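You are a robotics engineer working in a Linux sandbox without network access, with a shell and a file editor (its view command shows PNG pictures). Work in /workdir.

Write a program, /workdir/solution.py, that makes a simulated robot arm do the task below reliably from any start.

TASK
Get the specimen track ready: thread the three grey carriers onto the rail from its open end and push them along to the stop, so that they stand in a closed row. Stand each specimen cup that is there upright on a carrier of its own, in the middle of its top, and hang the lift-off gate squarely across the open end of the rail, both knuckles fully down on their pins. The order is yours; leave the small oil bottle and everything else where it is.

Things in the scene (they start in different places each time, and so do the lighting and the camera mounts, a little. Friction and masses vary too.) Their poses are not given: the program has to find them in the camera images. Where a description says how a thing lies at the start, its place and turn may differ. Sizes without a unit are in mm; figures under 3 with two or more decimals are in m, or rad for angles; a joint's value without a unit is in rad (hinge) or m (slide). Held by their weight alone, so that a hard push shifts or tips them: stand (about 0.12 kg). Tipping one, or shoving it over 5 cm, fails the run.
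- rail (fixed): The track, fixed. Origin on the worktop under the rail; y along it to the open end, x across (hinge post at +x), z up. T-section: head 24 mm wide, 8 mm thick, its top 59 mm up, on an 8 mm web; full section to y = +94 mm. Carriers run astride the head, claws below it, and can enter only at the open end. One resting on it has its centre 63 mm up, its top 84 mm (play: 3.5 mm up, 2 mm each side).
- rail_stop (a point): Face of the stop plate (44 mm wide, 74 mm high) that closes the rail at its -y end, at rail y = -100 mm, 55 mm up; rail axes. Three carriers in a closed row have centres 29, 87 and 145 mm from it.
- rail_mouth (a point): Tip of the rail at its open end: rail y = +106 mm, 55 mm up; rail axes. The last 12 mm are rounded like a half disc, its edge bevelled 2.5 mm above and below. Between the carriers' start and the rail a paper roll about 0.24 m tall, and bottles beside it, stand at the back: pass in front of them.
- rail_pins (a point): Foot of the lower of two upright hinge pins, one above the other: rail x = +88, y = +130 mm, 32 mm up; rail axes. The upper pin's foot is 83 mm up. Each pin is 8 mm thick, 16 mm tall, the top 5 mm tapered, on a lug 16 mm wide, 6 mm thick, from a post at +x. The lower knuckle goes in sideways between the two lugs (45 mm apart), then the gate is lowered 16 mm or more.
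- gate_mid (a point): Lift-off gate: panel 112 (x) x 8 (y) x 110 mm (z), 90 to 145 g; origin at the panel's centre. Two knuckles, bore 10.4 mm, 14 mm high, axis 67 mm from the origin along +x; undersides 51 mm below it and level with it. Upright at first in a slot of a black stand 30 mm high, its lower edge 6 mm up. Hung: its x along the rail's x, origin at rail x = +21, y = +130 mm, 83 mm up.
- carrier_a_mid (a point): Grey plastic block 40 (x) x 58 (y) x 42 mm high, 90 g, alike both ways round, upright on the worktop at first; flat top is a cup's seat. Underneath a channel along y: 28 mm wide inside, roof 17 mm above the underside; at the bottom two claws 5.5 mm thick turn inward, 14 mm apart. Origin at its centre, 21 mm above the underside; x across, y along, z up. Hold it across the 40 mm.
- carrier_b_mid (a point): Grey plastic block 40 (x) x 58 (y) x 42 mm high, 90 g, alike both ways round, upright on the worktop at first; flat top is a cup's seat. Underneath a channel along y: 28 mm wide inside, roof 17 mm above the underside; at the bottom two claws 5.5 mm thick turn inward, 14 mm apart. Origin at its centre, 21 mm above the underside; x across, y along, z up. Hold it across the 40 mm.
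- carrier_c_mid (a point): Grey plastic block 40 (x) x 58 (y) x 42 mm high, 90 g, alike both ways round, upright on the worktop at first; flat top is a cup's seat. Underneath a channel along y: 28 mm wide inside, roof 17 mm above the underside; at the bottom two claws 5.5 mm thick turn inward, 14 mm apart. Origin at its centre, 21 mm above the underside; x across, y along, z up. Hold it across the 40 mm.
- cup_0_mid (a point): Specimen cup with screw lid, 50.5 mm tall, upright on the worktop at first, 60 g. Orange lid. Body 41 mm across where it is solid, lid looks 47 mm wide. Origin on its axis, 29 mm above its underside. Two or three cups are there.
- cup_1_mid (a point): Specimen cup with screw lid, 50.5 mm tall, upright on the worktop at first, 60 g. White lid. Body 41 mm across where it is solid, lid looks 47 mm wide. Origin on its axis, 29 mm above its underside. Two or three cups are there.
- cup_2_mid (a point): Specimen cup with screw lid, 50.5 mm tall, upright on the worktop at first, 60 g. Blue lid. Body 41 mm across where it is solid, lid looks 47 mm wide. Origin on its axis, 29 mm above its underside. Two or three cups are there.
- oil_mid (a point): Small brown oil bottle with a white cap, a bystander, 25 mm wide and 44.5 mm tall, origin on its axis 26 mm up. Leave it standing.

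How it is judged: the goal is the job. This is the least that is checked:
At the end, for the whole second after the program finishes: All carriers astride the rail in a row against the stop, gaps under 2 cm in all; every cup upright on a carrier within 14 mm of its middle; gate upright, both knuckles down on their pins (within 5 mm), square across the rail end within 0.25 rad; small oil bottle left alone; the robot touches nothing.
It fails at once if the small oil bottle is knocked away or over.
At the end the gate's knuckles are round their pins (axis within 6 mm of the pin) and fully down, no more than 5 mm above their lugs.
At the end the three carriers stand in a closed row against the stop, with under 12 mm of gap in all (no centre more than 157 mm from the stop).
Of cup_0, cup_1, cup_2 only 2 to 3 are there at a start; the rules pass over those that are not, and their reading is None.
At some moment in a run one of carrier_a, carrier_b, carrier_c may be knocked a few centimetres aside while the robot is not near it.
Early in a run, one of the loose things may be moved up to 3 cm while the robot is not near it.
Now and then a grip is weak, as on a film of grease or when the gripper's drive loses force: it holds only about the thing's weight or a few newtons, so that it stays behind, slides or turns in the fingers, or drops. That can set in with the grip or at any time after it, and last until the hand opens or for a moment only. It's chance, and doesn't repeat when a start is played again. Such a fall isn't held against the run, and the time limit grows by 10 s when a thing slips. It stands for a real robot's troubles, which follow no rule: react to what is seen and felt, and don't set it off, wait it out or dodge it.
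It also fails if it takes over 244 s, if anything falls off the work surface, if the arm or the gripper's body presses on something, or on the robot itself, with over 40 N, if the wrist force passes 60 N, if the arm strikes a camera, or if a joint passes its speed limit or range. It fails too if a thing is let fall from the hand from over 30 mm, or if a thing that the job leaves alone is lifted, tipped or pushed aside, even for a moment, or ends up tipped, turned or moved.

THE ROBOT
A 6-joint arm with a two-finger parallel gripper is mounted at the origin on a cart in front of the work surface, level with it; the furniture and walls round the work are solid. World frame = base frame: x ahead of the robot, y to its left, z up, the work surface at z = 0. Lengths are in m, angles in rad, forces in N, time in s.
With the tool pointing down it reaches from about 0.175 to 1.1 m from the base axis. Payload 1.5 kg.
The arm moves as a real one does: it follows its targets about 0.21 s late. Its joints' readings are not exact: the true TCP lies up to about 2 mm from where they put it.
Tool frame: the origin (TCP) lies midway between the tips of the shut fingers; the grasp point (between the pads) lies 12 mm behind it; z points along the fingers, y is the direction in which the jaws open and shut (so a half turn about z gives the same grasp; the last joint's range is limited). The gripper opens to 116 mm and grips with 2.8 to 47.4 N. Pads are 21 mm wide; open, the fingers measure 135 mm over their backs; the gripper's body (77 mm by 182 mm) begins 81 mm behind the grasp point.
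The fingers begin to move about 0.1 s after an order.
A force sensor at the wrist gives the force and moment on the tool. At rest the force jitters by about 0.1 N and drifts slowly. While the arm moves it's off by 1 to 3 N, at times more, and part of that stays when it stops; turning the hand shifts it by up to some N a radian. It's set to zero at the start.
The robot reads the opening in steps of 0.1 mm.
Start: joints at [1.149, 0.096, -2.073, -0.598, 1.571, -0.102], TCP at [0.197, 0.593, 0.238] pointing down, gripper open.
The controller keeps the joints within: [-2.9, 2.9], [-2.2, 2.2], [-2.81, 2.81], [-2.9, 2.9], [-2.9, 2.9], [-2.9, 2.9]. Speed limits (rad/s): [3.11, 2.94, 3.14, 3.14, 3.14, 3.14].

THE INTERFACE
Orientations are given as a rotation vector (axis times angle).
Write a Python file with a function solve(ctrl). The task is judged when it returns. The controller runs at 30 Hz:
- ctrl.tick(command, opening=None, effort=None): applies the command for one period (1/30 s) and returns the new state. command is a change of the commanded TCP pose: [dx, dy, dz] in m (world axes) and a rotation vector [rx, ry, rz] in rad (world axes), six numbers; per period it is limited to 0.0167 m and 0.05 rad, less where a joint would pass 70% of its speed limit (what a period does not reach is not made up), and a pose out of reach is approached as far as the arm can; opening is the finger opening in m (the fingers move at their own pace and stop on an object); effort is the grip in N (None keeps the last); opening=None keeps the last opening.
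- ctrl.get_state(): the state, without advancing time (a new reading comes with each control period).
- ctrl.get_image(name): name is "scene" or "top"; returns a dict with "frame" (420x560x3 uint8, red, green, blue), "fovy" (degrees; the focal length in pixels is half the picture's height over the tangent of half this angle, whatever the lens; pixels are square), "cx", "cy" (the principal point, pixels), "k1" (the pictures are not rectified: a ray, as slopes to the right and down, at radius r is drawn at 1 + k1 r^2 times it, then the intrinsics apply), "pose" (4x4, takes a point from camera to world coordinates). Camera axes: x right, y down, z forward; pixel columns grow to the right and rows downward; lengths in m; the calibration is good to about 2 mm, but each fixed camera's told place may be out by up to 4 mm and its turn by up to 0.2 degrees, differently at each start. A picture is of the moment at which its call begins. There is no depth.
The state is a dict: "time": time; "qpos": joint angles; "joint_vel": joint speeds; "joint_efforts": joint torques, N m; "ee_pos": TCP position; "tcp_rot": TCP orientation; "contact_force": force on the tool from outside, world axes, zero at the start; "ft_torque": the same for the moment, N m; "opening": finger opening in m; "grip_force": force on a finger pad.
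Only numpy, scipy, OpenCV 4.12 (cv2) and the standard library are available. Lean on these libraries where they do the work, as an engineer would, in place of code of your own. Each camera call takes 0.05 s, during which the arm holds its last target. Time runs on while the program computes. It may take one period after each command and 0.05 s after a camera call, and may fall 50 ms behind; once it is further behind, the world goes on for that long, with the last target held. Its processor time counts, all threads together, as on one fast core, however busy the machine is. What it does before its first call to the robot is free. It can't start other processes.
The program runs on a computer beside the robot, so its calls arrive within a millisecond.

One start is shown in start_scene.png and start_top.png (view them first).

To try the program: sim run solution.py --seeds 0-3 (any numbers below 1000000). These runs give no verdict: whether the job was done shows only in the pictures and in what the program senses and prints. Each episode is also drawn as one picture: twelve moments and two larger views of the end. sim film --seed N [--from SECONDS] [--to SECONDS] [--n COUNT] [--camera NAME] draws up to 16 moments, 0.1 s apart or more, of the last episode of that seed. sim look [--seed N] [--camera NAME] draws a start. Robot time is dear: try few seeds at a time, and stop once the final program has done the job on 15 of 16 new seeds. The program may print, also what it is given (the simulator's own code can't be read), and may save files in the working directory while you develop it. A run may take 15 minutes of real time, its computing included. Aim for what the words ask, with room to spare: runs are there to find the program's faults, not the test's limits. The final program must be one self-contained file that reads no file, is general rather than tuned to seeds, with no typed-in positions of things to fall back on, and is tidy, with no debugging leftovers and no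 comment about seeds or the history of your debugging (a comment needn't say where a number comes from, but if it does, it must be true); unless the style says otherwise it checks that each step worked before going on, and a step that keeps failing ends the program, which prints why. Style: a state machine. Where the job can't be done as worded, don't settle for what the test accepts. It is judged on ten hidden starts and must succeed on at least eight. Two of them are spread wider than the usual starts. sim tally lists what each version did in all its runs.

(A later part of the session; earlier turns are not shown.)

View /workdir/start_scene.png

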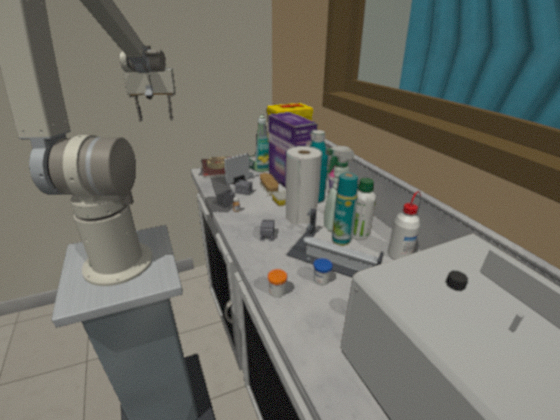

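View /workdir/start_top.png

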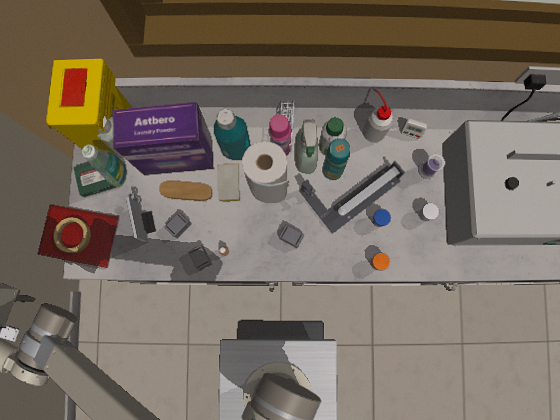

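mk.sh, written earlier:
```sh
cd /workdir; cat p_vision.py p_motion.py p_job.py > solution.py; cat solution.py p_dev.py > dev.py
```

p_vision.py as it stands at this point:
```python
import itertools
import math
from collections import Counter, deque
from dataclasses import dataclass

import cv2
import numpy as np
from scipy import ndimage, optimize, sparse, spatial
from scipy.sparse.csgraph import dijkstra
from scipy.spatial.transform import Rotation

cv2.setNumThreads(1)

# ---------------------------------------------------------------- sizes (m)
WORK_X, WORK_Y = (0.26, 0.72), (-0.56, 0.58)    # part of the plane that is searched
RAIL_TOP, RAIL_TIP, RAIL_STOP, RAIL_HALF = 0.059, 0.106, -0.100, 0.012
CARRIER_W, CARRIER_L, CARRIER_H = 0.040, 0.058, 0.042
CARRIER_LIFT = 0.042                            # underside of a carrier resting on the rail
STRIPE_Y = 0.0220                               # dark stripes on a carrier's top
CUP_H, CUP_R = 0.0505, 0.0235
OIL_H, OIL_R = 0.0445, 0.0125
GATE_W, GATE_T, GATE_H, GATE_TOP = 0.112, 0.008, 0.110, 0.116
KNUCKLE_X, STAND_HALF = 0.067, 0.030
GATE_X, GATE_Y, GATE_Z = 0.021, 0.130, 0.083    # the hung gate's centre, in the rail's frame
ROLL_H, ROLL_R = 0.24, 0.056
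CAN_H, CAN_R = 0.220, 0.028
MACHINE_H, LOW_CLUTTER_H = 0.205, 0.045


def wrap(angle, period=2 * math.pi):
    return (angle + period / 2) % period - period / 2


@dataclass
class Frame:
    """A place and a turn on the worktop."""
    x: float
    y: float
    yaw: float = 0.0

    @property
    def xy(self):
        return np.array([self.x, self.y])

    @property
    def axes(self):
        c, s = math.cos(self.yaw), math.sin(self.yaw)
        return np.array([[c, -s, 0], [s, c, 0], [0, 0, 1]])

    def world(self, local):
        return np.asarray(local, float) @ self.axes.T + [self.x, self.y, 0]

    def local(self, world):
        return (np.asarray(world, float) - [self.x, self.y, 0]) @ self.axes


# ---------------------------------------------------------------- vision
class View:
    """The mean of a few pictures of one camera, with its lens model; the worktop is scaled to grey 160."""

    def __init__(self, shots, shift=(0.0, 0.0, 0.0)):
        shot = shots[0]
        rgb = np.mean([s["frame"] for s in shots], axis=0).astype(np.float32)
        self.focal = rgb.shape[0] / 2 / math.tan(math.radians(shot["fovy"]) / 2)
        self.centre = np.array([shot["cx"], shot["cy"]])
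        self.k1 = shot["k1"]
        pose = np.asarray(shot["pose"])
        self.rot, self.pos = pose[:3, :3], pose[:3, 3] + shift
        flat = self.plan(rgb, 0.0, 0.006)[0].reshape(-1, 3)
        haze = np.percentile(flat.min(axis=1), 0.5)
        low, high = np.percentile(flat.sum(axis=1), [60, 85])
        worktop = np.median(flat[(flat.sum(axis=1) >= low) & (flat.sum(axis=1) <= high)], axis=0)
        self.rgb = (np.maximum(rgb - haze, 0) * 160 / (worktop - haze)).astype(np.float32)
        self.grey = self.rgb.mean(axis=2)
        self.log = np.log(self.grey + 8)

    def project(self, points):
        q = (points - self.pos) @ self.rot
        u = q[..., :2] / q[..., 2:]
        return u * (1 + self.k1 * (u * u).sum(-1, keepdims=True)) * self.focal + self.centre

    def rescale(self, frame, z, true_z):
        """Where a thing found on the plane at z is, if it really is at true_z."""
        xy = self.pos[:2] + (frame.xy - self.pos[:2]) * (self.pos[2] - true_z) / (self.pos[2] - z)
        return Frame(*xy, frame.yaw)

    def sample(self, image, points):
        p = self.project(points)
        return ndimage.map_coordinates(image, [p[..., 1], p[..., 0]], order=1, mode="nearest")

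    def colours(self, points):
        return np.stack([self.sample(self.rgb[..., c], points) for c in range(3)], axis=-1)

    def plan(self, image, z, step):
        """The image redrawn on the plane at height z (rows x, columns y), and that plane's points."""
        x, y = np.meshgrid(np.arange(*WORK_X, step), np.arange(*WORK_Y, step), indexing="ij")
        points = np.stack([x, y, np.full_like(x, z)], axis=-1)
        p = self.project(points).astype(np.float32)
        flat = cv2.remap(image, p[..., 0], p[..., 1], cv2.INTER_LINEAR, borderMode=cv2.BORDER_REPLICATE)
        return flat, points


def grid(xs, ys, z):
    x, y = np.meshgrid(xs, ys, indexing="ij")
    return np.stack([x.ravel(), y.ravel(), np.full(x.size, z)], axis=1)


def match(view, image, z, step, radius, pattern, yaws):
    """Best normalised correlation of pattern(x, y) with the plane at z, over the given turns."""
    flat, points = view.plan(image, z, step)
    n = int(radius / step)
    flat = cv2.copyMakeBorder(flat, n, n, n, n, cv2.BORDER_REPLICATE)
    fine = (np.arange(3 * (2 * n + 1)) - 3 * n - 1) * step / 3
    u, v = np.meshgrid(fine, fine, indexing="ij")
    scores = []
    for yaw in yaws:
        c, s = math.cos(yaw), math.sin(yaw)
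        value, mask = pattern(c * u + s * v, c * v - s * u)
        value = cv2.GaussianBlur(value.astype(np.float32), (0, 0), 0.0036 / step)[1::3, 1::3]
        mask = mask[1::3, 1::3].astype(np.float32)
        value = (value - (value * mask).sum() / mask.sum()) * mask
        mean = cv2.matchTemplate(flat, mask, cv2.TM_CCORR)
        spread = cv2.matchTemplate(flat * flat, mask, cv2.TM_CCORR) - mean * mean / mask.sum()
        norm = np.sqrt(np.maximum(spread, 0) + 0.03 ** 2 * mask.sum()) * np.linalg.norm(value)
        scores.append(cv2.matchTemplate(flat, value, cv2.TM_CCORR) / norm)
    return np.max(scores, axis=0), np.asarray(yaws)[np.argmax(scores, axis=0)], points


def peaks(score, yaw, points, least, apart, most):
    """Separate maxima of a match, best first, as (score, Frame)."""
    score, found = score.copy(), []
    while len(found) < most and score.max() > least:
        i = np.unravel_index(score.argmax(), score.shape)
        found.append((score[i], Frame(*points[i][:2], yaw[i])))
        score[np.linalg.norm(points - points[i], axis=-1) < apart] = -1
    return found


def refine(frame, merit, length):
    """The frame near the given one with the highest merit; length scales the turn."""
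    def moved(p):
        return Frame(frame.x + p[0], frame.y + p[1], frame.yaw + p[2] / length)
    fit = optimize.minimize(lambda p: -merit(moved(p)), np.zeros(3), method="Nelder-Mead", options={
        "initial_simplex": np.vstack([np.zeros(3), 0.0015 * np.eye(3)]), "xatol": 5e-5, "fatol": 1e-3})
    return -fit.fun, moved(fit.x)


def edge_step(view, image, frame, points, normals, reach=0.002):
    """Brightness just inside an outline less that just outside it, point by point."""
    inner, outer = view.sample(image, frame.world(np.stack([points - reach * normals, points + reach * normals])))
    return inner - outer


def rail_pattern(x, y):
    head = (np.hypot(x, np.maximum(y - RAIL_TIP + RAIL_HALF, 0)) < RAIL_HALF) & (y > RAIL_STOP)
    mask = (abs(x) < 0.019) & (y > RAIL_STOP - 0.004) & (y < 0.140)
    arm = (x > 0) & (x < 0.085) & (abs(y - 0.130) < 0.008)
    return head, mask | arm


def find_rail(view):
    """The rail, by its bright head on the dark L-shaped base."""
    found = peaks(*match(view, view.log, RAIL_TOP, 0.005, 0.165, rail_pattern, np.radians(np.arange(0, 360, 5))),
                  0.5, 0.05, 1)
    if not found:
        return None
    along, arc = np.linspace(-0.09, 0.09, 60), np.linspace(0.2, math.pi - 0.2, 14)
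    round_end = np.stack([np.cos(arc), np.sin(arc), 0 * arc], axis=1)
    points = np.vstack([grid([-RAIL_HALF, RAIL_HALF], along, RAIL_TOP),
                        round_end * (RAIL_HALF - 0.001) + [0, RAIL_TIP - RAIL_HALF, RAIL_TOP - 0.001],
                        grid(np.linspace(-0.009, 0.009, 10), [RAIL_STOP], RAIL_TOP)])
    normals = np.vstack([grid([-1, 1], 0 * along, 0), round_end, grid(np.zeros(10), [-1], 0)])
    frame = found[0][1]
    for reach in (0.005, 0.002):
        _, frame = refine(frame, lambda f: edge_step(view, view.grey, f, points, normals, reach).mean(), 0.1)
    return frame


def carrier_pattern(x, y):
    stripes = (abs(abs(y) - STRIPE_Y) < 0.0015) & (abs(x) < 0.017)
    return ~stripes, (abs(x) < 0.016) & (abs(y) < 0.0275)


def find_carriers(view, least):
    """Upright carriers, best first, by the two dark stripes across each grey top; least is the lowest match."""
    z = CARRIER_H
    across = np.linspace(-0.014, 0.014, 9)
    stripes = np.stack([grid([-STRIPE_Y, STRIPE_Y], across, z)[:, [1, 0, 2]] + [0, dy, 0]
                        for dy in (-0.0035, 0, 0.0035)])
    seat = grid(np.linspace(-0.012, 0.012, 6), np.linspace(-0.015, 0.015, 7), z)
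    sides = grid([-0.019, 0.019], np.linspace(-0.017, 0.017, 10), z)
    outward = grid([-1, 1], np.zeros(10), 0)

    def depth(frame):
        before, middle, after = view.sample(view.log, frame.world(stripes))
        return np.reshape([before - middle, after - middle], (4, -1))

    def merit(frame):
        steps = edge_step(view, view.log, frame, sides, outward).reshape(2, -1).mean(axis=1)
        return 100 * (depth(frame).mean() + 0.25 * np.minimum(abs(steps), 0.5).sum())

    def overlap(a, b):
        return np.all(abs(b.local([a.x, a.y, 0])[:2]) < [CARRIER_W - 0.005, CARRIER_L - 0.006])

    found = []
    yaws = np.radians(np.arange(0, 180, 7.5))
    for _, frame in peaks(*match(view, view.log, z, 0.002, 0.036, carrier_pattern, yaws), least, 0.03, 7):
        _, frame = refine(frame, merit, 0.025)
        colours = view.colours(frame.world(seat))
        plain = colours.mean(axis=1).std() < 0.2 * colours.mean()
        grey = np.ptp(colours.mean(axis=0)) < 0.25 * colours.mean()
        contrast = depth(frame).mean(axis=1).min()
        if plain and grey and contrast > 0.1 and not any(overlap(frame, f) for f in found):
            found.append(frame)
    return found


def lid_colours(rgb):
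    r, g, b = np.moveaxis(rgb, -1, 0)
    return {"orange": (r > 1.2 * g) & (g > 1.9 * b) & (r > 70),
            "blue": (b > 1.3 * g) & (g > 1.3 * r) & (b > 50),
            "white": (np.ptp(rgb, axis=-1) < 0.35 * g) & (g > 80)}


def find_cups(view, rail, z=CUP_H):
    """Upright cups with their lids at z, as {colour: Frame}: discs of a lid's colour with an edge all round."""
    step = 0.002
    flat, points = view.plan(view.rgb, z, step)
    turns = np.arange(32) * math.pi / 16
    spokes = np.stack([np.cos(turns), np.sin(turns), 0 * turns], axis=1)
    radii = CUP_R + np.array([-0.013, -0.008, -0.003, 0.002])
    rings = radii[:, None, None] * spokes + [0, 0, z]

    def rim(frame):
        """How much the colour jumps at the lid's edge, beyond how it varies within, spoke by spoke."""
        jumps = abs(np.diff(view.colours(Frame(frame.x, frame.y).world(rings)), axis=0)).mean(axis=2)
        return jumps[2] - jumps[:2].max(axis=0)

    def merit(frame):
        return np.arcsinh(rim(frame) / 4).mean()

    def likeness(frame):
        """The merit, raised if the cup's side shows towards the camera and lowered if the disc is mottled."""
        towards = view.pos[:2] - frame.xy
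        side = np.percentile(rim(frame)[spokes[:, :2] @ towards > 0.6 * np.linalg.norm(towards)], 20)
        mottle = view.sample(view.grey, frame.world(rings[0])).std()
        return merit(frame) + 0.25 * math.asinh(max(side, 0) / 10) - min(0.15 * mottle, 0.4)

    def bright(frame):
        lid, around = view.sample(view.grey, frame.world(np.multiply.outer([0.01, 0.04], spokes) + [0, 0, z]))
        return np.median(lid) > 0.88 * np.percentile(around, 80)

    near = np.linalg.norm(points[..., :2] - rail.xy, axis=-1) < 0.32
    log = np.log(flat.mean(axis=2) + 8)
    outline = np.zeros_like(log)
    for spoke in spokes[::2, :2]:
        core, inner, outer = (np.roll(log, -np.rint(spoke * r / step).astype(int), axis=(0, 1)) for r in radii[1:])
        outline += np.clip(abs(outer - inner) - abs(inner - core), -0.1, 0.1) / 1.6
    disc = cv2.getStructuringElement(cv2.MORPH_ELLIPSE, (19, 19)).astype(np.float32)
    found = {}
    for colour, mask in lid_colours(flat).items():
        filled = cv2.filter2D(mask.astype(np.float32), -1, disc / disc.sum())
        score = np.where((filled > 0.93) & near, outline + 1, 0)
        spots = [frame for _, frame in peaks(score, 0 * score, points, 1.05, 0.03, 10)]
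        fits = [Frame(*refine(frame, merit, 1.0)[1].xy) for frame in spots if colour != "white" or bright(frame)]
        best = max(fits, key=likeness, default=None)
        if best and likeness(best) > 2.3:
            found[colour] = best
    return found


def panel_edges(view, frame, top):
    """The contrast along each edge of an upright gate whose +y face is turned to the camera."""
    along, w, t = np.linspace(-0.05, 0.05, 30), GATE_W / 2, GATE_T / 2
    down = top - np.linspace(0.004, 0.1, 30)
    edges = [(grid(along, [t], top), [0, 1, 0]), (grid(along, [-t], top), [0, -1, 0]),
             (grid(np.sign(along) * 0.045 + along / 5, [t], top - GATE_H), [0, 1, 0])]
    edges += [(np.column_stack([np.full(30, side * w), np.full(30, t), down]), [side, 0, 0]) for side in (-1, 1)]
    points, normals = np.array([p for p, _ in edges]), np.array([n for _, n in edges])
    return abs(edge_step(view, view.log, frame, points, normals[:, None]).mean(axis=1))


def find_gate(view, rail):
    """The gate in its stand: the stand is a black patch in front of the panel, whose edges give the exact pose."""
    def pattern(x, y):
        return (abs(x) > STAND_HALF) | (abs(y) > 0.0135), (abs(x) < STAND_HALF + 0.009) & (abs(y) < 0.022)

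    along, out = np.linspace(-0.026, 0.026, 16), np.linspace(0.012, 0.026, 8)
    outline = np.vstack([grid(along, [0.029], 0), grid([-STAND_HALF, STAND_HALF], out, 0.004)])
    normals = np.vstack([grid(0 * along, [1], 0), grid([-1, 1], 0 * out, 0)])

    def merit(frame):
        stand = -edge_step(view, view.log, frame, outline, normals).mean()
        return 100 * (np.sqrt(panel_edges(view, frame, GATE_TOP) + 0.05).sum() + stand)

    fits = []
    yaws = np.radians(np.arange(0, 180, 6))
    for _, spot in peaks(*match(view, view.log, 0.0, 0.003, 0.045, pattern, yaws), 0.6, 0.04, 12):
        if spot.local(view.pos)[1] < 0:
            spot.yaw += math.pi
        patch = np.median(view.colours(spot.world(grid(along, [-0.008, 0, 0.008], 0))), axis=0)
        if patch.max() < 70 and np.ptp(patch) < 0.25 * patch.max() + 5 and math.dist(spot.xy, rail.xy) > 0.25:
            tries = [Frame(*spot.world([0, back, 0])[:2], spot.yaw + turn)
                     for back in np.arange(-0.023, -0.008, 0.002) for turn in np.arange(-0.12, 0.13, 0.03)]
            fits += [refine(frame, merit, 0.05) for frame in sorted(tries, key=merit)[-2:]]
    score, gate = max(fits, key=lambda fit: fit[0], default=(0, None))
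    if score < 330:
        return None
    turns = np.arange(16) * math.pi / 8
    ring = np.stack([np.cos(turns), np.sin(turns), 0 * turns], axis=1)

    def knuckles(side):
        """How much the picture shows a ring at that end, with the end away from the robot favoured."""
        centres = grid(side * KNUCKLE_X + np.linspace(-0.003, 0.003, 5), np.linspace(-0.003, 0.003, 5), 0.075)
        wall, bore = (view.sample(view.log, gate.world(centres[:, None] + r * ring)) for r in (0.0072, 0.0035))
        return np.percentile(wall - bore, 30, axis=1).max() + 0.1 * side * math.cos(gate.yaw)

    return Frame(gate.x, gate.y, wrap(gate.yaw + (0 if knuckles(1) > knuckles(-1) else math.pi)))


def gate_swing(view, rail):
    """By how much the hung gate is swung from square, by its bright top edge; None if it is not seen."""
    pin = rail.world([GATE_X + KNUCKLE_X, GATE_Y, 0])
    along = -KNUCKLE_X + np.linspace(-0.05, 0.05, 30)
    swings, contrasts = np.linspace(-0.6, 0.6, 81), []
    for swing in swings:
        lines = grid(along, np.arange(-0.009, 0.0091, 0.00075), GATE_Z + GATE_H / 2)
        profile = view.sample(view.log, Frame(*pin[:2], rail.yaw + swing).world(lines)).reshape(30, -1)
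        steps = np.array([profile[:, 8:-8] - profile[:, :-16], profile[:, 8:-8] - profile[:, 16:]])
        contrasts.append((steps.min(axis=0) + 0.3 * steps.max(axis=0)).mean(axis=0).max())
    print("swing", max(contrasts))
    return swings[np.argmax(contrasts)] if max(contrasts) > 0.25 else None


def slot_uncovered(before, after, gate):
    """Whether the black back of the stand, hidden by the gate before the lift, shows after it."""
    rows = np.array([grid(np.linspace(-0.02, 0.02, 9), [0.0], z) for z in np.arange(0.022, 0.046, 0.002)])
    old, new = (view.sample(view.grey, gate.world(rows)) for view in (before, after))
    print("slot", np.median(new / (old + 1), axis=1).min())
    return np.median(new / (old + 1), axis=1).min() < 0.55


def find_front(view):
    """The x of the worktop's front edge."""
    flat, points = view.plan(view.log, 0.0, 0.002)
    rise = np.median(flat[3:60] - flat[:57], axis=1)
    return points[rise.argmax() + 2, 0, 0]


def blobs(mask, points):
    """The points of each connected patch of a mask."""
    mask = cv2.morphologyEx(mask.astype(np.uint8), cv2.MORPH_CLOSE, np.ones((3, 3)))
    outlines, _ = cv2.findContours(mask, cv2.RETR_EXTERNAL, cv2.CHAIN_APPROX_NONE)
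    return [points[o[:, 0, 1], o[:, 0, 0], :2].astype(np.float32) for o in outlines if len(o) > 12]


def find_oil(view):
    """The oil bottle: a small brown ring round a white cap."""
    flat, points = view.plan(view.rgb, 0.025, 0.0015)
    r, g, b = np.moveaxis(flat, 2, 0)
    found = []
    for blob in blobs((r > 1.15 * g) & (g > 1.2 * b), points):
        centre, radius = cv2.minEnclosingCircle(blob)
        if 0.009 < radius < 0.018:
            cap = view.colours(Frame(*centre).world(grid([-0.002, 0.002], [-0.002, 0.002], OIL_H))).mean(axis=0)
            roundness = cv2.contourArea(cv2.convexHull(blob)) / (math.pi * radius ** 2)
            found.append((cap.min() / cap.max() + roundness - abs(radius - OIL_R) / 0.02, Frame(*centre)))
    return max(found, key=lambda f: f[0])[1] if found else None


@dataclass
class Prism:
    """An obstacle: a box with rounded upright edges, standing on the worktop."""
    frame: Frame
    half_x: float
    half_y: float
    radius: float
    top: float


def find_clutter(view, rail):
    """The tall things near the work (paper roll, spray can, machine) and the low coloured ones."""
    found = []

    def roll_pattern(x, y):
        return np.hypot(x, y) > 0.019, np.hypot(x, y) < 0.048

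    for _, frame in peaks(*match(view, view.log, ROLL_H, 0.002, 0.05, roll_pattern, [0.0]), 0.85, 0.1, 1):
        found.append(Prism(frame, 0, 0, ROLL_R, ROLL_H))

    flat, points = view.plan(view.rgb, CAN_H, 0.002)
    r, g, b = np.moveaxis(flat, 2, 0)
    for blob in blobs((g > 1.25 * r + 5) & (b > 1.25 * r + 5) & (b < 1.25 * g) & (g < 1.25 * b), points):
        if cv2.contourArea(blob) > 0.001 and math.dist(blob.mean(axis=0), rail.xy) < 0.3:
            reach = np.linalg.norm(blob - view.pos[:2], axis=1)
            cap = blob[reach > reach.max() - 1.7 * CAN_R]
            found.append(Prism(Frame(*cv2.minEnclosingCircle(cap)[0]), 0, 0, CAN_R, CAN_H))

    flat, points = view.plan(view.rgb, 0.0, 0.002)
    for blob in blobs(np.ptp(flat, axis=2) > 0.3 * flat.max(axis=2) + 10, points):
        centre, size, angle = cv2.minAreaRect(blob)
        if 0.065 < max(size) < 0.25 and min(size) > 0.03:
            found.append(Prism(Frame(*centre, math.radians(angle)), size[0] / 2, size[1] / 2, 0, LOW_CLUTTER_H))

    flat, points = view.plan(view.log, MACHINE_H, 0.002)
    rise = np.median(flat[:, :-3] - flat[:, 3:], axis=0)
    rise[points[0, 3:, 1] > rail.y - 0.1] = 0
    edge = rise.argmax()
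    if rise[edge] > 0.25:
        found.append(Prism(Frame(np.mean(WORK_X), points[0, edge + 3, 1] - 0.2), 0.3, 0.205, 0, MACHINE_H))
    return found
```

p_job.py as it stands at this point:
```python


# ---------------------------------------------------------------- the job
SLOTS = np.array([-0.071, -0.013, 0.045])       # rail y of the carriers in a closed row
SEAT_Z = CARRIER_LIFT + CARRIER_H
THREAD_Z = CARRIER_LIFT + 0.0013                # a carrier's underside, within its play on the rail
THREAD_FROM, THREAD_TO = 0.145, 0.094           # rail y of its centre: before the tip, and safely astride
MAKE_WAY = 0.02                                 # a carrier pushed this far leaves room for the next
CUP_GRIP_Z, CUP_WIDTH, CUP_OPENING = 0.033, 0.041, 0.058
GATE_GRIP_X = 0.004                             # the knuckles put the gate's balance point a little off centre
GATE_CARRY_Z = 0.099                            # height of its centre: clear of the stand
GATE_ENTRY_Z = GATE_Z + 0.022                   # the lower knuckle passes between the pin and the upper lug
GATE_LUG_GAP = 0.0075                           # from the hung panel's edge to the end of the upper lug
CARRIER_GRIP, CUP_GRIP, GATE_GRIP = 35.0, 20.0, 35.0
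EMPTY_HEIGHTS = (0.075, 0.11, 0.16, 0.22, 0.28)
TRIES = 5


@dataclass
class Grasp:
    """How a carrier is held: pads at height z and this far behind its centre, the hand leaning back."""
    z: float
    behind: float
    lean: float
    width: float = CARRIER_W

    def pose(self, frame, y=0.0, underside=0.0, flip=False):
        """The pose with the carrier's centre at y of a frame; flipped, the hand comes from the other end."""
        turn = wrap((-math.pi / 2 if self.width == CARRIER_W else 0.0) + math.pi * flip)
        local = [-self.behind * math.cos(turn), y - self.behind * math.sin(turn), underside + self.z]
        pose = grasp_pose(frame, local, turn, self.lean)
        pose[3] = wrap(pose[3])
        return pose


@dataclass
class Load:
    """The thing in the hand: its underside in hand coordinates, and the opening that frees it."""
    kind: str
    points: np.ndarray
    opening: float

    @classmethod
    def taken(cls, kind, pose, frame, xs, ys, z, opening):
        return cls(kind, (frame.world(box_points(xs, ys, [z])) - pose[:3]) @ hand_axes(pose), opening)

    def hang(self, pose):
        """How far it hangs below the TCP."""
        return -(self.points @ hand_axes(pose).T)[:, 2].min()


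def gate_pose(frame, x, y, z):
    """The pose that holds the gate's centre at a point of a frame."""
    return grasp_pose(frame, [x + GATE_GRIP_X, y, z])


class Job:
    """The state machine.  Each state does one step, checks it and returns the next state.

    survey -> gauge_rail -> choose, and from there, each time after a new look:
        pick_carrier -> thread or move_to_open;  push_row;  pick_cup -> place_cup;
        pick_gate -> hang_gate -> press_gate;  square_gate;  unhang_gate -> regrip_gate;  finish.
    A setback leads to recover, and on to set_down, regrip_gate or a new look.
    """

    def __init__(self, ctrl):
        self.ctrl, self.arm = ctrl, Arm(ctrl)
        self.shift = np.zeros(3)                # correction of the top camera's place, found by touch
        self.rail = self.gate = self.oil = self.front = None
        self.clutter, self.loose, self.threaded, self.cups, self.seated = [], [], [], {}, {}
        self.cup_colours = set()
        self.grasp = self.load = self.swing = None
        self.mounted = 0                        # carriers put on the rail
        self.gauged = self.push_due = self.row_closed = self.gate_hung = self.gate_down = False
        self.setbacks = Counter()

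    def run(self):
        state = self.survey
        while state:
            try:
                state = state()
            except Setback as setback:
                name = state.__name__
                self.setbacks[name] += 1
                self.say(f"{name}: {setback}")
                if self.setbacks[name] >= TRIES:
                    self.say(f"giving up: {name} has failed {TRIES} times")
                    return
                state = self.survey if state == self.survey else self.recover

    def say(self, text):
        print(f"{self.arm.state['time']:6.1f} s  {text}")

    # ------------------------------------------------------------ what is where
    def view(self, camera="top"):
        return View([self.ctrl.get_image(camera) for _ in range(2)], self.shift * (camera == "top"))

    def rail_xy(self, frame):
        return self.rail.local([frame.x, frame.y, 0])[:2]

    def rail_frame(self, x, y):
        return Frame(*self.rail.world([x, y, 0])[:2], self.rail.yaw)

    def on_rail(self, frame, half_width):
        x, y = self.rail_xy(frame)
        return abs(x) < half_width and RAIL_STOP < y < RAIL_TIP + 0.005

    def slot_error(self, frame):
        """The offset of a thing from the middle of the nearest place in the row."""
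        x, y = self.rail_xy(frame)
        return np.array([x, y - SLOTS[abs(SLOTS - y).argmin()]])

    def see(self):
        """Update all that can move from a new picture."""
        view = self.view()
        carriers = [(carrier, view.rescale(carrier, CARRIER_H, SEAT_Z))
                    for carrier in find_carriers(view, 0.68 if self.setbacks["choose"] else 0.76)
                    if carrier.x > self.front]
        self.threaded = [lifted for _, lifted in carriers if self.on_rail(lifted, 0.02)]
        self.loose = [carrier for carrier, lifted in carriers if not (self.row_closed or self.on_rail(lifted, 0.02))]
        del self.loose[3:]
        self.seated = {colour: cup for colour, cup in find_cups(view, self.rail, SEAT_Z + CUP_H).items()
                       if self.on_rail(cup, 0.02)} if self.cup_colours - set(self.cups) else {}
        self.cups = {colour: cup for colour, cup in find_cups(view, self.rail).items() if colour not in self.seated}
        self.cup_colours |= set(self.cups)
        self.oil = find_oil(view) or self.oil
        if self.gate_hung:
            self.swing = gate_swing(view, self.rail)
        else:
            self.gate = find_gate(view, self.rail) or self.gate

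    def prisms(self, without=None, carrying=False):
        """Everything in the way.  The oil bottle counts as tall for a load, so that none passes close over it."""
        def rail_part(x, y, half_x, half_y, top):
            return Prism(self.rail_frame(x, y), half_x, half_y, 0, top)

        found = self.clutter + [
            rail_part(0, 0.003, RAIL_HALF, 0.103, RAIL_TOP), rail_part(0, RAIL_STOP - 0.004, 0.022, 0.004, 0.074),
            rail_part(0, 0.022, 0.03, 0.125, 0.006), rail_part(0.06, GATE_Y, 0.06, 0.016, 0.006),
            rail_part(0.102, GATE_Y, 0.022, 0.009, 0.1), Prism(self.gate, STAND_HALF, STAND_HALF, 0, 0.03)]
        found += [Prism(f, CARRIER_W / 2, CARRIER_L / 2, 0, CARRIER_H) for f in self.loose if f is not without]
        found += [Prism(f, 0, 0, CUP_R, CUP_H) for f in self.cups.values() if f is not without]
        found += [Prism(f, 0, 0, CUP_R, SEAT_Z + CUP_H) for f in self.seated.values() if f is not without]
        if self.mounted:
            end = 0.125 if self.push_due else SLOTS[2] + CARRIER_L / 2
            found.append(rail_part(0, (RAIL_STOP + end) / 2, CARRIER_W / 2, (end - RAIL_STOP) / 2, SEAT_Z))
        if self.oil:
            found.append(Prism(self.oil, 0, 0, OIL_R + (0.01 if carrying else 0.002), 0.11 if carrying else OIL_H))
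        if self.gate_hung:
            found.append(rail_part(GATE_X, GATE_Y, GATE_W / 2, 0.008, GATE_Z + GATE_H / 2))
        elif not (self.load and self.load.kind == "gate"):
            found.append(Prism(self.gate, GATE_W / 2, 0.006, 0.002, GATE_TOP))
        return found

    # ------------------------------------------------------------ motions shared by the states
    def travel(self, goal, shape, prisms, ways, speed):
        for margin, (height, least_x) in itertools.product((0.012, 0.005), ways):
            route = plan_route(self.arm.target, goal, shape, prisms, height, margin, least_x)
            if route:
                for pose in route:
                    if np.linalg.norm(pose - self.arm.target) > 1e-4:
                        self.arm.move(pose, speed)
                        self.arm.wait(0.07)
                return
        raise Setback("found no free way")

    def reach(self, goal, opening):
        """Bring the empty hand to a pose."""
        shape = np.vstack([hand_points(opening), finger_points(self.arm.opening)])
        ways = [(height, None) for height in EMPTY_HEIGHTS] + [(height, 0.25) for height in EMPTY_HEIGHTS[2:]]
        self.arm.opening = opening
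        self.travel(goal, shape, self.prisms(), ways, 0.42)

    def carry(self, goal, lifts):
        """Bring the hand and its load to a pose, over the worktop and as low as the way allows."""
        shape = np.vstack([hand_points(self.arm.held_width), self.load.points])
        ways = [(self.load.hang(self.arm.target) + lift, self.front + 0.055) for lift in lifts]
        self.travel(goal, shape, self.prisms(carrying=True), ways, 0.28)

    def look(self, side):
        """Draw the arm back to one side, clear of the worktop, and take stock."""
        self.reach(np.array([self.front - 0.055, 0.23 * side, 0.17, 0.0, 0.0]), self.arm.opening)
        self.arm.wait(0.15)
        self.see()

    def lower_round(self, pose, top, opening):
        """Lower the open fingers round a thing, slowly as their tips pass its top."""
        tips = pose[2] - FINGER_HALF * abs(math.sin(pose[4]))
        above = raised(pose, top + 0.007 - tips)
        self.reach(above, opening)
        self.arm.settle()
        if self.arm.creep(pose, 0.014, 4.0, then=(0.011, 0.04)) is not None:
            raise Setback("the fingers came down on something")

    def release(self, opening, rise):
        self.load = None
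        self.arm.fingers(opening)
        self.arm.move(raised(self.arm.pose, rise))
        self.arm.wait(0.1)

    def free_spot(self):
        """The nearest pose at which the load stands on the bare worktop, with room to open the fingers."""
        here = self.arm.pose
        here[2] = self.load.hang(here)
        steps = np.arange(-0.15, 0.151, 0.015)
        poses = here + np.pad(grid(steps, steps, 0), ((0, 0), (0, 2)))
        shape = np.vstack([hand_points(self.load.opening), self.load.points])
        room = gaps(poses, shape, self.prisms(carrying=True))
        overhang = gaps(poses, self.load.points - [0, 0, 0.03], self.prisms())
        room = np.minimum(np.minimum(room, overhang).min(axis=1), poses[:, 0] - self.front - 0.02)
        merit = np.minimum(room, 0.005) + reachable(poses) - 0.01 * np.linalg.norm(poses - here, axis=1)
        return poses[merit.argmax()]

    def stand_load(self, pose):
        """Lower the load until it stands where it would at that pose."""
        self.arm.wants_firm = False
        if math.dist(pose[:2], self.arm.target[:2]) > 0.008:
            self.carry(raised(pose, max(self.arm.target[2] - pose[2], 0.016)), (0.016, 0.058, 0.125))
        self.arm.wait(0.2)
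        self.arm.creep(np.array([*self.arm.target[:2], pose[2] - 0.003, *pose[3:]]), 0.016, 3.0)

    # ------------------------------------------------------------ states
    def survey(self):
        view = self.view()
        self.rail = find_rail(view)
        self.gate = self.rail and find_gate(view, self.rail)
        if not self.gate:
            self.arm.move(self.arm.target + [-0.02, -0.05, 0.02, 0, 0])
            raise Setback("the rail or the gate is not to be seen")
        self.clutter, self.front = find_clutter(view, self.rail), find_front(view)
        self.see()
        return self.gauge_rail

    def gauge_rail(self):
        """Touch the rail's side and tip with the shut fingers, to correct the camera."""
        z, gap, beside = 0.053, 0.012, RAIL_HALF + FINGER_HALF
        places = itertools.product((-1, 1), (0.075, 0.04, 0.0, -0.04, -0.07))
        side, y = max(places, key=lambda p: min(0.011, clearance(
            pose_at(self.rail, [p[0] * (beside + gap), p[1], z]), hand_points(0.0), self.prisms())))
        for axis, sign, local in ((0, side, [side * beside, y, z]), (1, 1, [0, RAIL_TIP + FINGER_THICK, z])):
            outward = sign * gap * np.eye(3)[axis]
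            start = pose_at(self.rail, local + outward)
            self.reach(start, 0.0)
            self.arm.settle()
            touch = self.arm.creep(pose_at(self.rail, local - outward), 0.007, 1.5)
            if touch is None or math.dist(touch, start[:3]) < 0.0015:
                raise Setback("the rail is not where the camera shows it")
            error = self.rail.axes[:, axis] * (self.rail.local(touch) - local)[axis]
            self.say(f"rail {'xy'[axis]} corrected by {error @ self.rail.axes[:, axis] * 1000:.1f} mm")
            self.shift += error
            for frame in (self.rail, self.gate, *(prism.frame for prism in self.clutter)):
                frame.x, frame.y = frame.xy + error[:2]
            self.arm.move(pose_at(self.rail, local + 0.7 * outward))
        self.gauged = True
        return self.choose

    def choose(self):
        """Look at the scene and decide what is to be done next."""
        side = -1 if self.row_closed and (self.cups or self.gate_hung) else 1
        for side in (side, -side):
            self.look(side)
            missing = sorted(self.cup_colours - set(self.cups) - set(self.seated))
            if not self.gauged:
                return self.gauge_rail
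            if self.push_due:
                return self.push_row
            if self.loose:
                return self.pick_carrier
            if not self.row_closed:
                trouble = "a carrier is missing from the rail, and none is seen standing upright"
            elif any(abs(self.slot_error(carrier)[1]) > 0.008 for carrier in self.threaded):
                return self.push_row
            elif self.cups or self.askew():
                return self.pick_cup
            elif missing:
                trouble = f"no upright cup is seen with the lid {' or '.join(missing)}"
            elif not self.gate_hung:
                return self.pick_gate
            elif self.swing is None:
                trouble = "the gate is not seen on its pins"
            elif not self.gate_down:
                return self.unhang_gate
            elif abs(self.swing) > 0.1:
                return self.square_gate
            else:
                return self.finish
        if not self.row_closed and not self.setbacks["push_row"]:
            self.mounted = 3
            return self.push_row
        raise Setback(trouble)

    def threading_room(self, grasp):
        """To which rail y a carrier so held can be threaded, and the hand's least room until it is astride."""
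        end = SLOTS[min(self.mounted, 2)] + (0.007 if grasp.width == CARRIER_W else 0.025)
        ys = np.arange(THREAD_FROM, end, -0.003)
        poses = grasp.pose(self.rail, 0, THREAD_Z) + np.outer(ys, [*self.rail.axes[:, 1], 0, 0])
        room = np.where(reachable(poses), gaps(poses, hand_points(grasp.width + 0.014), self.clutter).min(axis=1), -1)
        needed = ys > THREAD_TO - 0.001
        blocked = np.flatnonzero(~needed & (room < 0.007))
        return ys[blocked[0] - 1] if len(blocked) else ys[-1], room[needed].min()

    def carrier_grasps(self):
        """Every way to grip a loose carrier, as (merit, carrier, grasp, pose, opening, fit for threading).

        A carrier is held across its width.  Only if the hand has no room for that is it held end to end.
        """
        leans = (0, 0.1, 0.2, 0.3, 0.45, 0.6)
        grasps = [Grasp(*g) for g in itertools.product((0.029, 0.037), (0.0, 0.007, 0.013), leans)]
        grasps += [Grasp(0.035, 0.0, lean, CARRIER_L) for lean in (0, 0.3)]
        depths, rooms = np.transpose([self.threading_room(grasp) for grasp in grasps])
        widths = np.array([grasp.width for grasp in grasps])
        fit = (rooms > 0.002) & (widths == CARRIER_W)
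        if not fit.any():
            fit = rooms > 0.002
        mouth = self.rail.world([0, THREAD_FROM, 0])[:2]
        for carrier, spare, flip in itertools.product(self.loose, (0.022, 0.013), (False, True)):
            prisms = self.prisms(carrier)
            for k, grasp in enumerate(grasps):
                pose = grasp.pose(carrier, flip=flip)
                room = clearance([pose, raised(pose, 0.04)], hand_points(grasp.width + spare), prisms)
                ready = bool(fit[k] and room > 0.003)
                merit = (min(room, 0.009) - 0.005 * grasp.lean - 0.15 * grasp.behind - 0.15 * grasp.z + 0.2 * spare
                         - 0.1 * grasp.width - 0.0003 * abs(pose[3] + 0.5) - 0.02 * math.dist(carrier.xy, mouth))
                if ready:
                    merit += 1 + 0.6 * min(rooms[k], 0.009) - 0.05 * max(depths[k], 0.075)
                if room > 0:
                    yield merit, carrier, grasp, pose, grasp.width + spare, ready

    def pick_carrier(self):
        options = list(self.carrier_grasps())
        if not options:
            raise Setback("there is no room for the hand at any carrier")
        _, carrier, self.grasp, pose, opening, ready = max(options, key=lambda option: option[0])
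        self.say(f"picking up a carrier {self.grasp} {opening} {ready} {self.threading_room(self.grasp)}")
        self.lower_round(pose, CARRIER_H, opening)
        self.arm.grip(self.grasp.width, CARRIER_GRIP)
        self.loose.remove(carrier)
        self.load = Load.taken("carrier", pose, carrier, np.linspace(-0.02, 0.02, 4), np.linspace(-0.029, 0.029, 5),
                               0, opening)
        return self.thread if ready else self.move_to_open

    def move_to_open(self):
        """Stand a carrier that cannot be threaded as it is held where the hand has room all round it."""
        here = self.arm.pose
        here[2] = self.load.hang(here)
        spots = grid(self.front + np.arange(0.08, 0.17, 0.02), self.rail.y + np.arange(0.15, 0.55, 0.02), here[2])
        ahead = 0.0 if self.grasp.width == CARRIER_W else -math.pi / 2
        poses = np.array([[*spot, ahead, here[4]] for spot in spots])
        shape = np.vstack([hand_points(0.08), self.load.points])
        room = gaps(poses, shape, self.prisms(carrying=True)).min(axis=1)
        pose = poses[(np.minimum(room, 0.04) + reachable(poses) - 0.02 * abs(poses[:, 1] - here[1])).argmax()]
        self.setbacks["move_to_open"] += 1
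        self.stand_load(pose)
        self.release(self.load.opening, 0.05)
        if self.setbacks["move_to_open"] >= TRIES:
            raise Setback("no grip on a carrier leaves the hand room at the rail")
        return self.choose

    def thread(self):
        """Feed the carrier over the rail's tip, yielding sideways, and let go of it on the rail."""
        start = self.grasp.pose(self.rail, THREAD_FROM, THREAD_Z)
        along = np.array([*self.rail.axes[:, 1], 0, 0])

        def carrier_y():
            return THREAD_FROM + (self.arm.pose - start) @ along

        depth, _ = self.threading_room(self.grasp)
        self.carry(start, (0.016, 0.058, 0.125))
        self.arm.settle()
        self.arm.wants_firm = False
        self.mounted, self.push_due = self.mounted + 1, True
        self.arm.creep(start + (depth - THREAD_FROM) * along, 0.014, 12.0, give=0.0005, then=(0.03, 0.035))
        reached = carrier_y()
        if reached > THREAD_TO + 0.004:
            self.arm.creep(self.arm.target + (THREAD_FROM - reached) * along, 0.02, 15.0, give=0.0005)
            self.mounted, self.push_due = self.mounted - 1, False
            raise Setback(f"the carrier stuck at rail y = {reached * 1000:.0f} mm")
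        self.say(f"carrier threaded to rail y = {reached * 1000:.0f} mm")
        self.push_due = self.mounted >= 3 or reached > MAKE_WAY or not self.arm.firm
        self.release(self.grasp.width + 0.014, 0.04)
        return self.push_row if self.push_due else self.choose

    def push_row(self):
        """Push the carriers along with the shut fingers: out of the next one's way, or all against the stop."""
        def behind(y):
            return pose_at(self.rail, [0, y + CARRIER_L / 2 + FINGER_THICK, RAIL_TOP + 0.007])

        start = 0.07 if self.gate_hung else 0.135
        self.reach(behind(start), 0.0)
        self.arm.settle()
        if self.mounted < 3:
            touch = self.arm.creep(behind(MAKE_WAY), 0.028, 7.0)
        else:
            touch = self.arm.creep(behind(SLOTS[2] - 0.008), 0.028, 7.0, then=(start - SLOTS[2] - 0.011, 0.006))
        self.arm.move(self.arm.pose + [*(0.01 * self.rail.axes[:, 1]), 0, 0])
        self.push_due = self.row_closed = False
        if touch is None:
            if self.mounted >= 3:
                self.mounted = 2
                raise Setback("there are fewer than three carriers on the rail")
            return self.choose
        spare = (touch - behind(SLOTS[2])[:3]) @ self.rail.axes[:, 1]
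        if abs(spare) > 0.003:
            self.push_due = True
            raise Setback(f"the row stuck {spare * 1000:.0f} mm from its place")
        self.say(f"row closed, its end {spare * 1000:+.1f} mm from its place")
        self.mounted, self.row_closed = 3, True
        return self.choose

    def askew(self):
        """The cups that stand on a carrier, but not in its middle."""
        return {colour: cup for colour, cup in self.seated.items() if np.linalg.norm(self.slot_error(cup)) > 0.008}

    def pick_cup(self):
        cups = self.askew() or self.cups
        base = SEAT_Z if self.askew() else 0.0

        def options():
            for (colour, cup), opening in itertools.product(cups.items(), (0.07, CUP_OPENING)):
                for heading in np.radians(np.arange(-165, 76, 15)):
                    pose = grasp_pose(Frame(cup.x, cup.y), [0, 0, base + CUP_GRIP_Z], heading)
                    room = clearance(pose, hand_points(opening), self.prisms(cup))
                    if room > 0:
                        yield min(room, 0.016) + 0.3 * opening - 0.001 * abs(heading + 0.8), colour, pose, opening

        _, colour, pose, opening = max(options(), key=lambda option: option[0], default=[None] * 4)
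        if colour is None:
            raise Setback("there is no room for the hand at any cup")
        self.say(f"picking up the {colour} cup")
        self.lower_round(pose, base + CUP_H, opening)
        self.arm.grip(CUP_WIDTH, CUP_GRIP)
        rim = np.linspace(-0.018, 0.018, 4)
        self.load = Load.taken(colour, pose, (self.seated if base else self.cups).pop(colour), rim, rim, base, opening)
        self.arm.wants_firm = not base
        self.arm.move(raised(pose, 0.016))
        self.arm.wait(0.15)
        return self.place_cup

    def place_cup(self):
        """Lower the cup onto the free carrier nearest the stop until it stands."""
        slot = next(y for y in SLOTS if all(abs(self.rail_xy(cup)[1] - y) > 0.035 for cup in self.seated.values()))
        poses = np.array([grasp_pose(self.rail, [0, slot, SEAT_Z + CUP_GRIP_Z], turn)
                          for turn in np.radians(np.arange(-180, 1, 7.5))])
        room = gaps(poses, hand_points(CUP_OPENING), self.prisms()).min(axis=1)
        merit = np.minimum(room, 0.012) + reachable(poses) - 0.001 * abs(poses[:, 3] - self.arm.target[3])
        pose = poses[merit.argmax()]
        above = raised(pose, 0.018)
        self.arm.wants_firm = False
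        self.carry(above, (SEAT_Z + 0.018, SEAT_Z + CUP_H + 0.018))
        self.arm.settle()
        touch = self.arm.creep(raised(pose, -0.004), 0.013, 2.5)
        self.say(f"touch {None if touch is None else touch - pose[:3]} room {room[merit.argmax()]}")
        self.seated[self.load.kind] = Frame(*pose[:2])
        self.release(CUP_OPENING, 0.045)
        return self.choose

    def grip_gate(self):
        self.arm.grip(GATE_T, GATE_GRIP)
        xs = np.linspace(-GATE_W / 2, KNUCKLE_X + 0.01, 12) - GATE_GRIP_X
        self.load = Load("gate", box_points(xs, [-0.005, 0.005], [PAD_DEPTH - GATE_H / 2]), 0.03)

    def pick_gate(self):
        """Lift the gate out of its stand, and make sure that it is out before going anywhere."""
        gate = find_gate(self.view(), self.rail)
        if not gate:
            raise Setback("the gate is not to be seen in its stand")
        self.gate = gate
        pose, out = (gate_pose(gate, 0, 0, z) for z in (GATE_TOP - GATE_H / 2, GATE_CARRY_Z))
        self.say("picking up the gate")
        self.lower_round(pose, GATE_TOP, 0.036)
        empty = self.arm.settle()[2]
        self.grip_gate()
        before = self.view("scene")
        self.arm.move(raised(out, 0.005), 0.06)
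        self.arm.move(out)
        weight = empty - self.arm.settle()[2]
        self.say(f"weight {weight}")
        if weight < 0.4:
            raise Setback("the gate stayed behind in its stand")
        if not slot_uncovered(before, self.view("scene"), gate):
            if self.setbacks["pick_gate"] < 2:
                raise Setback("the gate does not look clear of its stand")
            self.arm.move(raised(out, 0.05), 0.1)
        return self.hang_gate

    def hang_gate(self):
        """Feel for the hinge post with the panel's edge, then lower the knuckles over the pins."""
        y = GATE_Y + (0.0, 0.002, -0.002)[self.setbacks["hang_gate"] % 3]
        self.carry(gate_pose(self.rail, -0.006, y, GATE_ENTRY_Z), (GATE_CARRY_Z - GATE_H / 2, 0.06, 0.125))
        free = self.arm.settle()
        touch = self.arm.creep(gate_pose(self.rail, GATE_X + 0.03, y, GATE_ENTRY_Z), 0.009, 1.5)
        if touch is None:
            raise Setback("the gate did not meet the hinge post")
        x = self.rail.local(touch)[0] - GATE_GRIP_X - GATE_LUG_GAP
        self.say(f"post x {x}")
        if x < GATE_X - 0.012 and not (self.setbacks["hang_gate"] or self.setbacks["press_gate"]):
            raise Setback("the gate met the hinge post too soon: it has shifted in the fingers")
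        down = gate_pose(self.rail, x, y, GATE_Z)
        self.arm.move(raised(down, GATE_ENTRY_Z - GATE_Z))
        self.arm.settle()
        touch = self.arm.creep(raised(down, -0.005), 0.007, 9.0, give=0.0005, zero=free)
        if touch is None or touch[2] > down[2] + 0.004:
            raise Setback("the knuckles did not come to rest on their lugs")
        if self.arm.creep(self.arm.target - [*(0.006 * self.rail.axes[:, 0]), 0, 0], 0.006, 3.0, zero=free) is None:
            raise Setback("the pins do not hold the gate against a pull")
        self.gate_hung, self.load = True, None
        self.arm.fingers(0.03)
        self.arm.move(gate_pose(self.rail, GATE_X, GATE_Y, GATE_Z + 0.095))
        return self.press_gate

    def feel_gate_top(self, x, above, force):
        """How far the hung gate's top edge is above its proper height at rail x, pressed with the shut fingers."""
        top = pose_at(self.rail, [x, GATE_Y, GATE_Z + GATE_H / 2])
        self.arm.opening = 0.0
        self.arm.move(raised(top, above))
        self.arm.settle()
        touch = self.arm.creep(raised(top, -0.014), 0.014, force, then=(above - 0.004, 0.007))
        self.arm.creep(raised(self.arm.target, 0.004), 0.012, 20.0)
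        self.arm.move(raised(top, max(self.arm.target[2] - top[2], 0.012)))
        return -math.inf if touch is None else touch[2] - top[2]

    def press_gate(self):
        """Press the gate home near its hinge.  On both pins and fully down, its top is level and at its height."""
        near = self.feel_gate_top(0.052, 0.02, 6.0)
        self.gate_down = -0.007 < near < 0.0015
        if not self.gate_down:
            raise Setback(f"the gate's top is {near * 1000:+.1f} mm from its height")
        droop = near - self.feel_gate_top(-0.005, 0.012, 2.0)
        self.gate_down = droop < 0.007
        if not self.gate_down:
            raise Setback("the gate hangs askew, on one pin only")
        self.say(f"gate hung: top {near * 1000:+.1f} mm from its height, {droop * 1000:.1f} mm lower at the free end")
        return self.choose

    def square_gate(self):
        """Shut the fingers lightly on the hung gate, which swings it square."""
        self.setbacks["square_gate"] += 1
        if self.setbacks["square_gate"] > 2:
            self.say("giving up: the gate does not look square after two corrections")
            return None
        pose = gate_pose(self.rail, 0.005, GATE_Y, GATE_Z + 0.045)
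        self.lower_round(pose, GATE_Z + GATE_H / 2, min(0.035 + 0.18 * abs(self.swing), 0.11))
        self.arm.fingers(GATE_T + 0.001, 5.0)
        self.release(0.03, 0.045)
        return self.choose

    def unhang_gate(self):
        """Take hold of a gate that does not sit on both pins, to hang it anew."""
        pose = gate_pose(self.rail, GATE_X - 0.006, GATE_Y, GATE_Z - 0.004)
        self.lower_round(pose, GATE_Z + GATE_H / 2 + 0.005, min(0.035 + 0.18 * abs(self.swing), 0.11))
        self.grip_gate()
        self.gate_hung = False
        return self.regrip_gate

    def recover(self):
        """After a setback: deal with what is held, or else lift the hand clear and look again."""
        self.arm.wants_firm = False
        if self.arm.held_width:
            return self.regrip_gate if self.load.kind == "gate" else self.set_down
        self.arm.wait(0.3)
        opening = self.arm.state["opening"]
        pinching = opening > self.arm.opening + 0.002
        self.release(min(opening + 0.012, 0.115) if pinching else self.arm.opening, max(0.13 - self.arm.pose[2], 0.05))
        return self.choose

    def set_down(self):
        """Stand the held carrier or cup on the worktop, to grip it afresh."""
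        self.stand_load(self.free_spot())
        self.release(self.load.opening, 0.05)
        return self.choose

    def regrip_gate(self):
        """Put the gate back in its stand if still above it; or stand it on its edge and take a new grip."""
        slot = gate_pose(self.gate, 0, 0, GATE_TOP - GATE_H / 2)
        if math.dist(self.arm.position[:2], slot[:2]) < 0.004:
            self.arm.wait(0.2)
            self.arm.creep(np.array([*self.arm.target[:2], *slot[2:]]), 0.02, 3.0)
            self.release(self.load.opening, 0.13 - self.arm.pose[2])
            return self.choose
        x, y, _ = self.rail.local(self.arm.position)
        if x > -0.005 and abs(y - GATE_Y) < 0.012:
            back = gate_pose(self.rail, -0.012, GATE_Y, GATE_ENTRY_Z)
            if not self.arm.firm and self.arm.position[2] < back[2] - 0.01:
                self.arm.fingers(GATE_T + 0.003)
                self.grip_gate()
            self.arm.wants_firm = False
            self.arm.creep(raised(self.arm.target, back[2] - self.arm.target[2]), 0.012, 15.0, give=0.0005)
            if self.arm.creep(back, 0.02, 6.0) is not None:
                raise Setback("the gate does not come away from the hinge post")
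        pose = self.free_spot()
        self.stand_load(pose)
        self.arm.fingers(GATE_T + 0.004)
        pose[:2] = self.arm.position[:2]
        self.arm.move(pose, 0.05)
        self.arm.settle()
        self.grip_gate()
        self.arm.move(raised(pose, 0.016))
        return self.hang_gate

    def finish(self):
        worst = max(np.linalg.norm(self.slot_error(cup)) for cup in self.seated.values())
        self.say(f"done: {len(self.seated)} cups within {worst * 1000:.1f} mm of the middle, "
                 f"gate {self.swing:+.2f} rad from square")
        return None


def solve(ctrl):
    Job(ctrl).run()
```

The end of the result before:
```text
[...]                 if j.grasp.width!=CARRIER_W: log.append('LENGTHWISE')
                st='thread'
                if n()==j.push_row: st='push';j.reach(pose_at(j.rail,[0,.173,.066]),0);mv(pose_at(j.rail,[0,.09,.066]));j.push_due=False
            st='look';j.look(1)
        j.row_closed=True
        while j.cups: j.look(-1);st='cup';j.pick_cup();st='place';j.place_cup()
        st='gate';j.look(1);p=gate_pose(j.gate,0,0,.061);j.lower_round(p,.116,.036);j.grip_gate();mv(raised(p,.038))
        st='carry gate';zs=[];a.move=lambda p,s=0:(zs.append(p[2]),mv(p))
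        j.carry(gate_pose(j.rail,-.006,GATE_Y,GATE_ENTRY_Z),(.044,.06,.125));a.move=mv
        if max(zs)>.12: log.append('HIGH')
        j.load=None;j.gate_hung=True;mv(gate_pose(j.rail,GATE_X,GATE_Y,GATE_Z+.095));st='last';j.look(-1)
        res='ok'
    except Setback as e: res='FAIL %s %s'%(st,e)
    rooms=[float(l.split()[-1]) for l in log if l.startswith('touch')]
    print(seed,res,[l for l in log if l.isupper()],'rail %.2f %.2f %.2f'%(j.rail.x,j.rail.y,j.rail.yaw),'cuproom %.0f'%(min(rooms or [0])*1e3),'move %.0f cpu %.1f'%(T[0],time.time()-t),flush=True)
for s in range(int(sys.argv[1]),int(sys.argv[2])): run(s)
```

```bash
cd /workdir && python3 - <<'E'
import re
p=open('p_vision.py').read()
p=p.replace("likeness(best) > 2.3","likeness(best) > 2.5")
p=p.replace('    print("swing", max(contrasts))\n','')
p=p.replace('    print("slot", np.median(new / (old + 1), axis=1).min())\n','')
open('p_vision.py','w').write(p)
p=open('p_job.py').read()
p=p.replace('''        start = 0.07 if self.gate_hung else 0.135
''','''        starts = [0.07] if self.gate_hung else [0.135, 0.122, 0.11]
        start = next((y for y in starts if reachable(between(behind(y), raised(behind(y), 0.1))).all()), starts[-1])
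''')
p=p.replace('''            elif missing:
                trouble = f"no upright cup is seen with the lid {' or '.join(missing)}"
            elif not self.gate_hung:''','''            elif not self.gate_hung:''')
p=p.replace('''                return self.square_gate
            else:''','''                return self.square_gate
            elif missing:
                trouble = f"no upright cup is seen with the lid {' or '.join(missing)}"
            else:''')
open('p_job.py','w').write(p)
E
sh mk.sh; nproc; cat t10.py; for a in 0 30 60 90; do python3 t9.py $a $((a+30)) > /tmp/t9_$a.txt 2>&1 & done; wait; cat /tmp/t9_*.txt | grep -v " ok "
```

```text
4
import pickle,numpy as np,types,sys
src=open('/workdir/solution.py').read().replace("        best = max(fits, key=likeness","        D.append((colour,sorted([round(float(likeness(f)),2) for f in fits])[::-1][:2]+[0,0]))\n        best = max(fits, key=likeness")
m=types.ModuleType('m');sys.modules['m']=m;m.D=[];exec(src,m.__dict__)
o=[]
for k in range(23):
    v=m.View(pickle.load(open('d/g%d.pk'%k,'rb'))['top'][:2]);m.D.clear();m.find_cups(v,m.find_rail(v));o.append([d[1][:2] for d in m.D])
o=np.array(o);print('white',o[:,2,0],'2nd',o[:,:,1].max(0),'\ncol',sorted(o[:,:2,0].ravel())[:9])
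for k in (2,4,5,6,9,10,11,12,13,14):
    L,I,r,sh=pickle.load(open('logs/%d.pk'%k,'rb'));T=[i for i in I if i[0]=='top'];o=[]
    for j in range(0,len(T)-1,2):
        v=m.View([t[2] for t in T[j:j+2]],sh);m.D.clear();a=m.find_cups(v,m.Frame(*r));b=m.find_cups(v,m.Frame(*r),.1345)
        o.append(max(m.D[2][1],m.D[5][1])[:2]+[m.D[2][1][1]])
    o=np.array(o);print(k,'best min',o[:,0].min(),'2nd',o[:,1:].max())
0 FAIL push found no free way [] rail 0.44 -0.23 0.76 cuproom 0 move 22 cpu 0.9
32 FAIL thread found no free way [] rail 0.46 -0.26 0.49 cuproom 0 move 3 cpu 0.2
```

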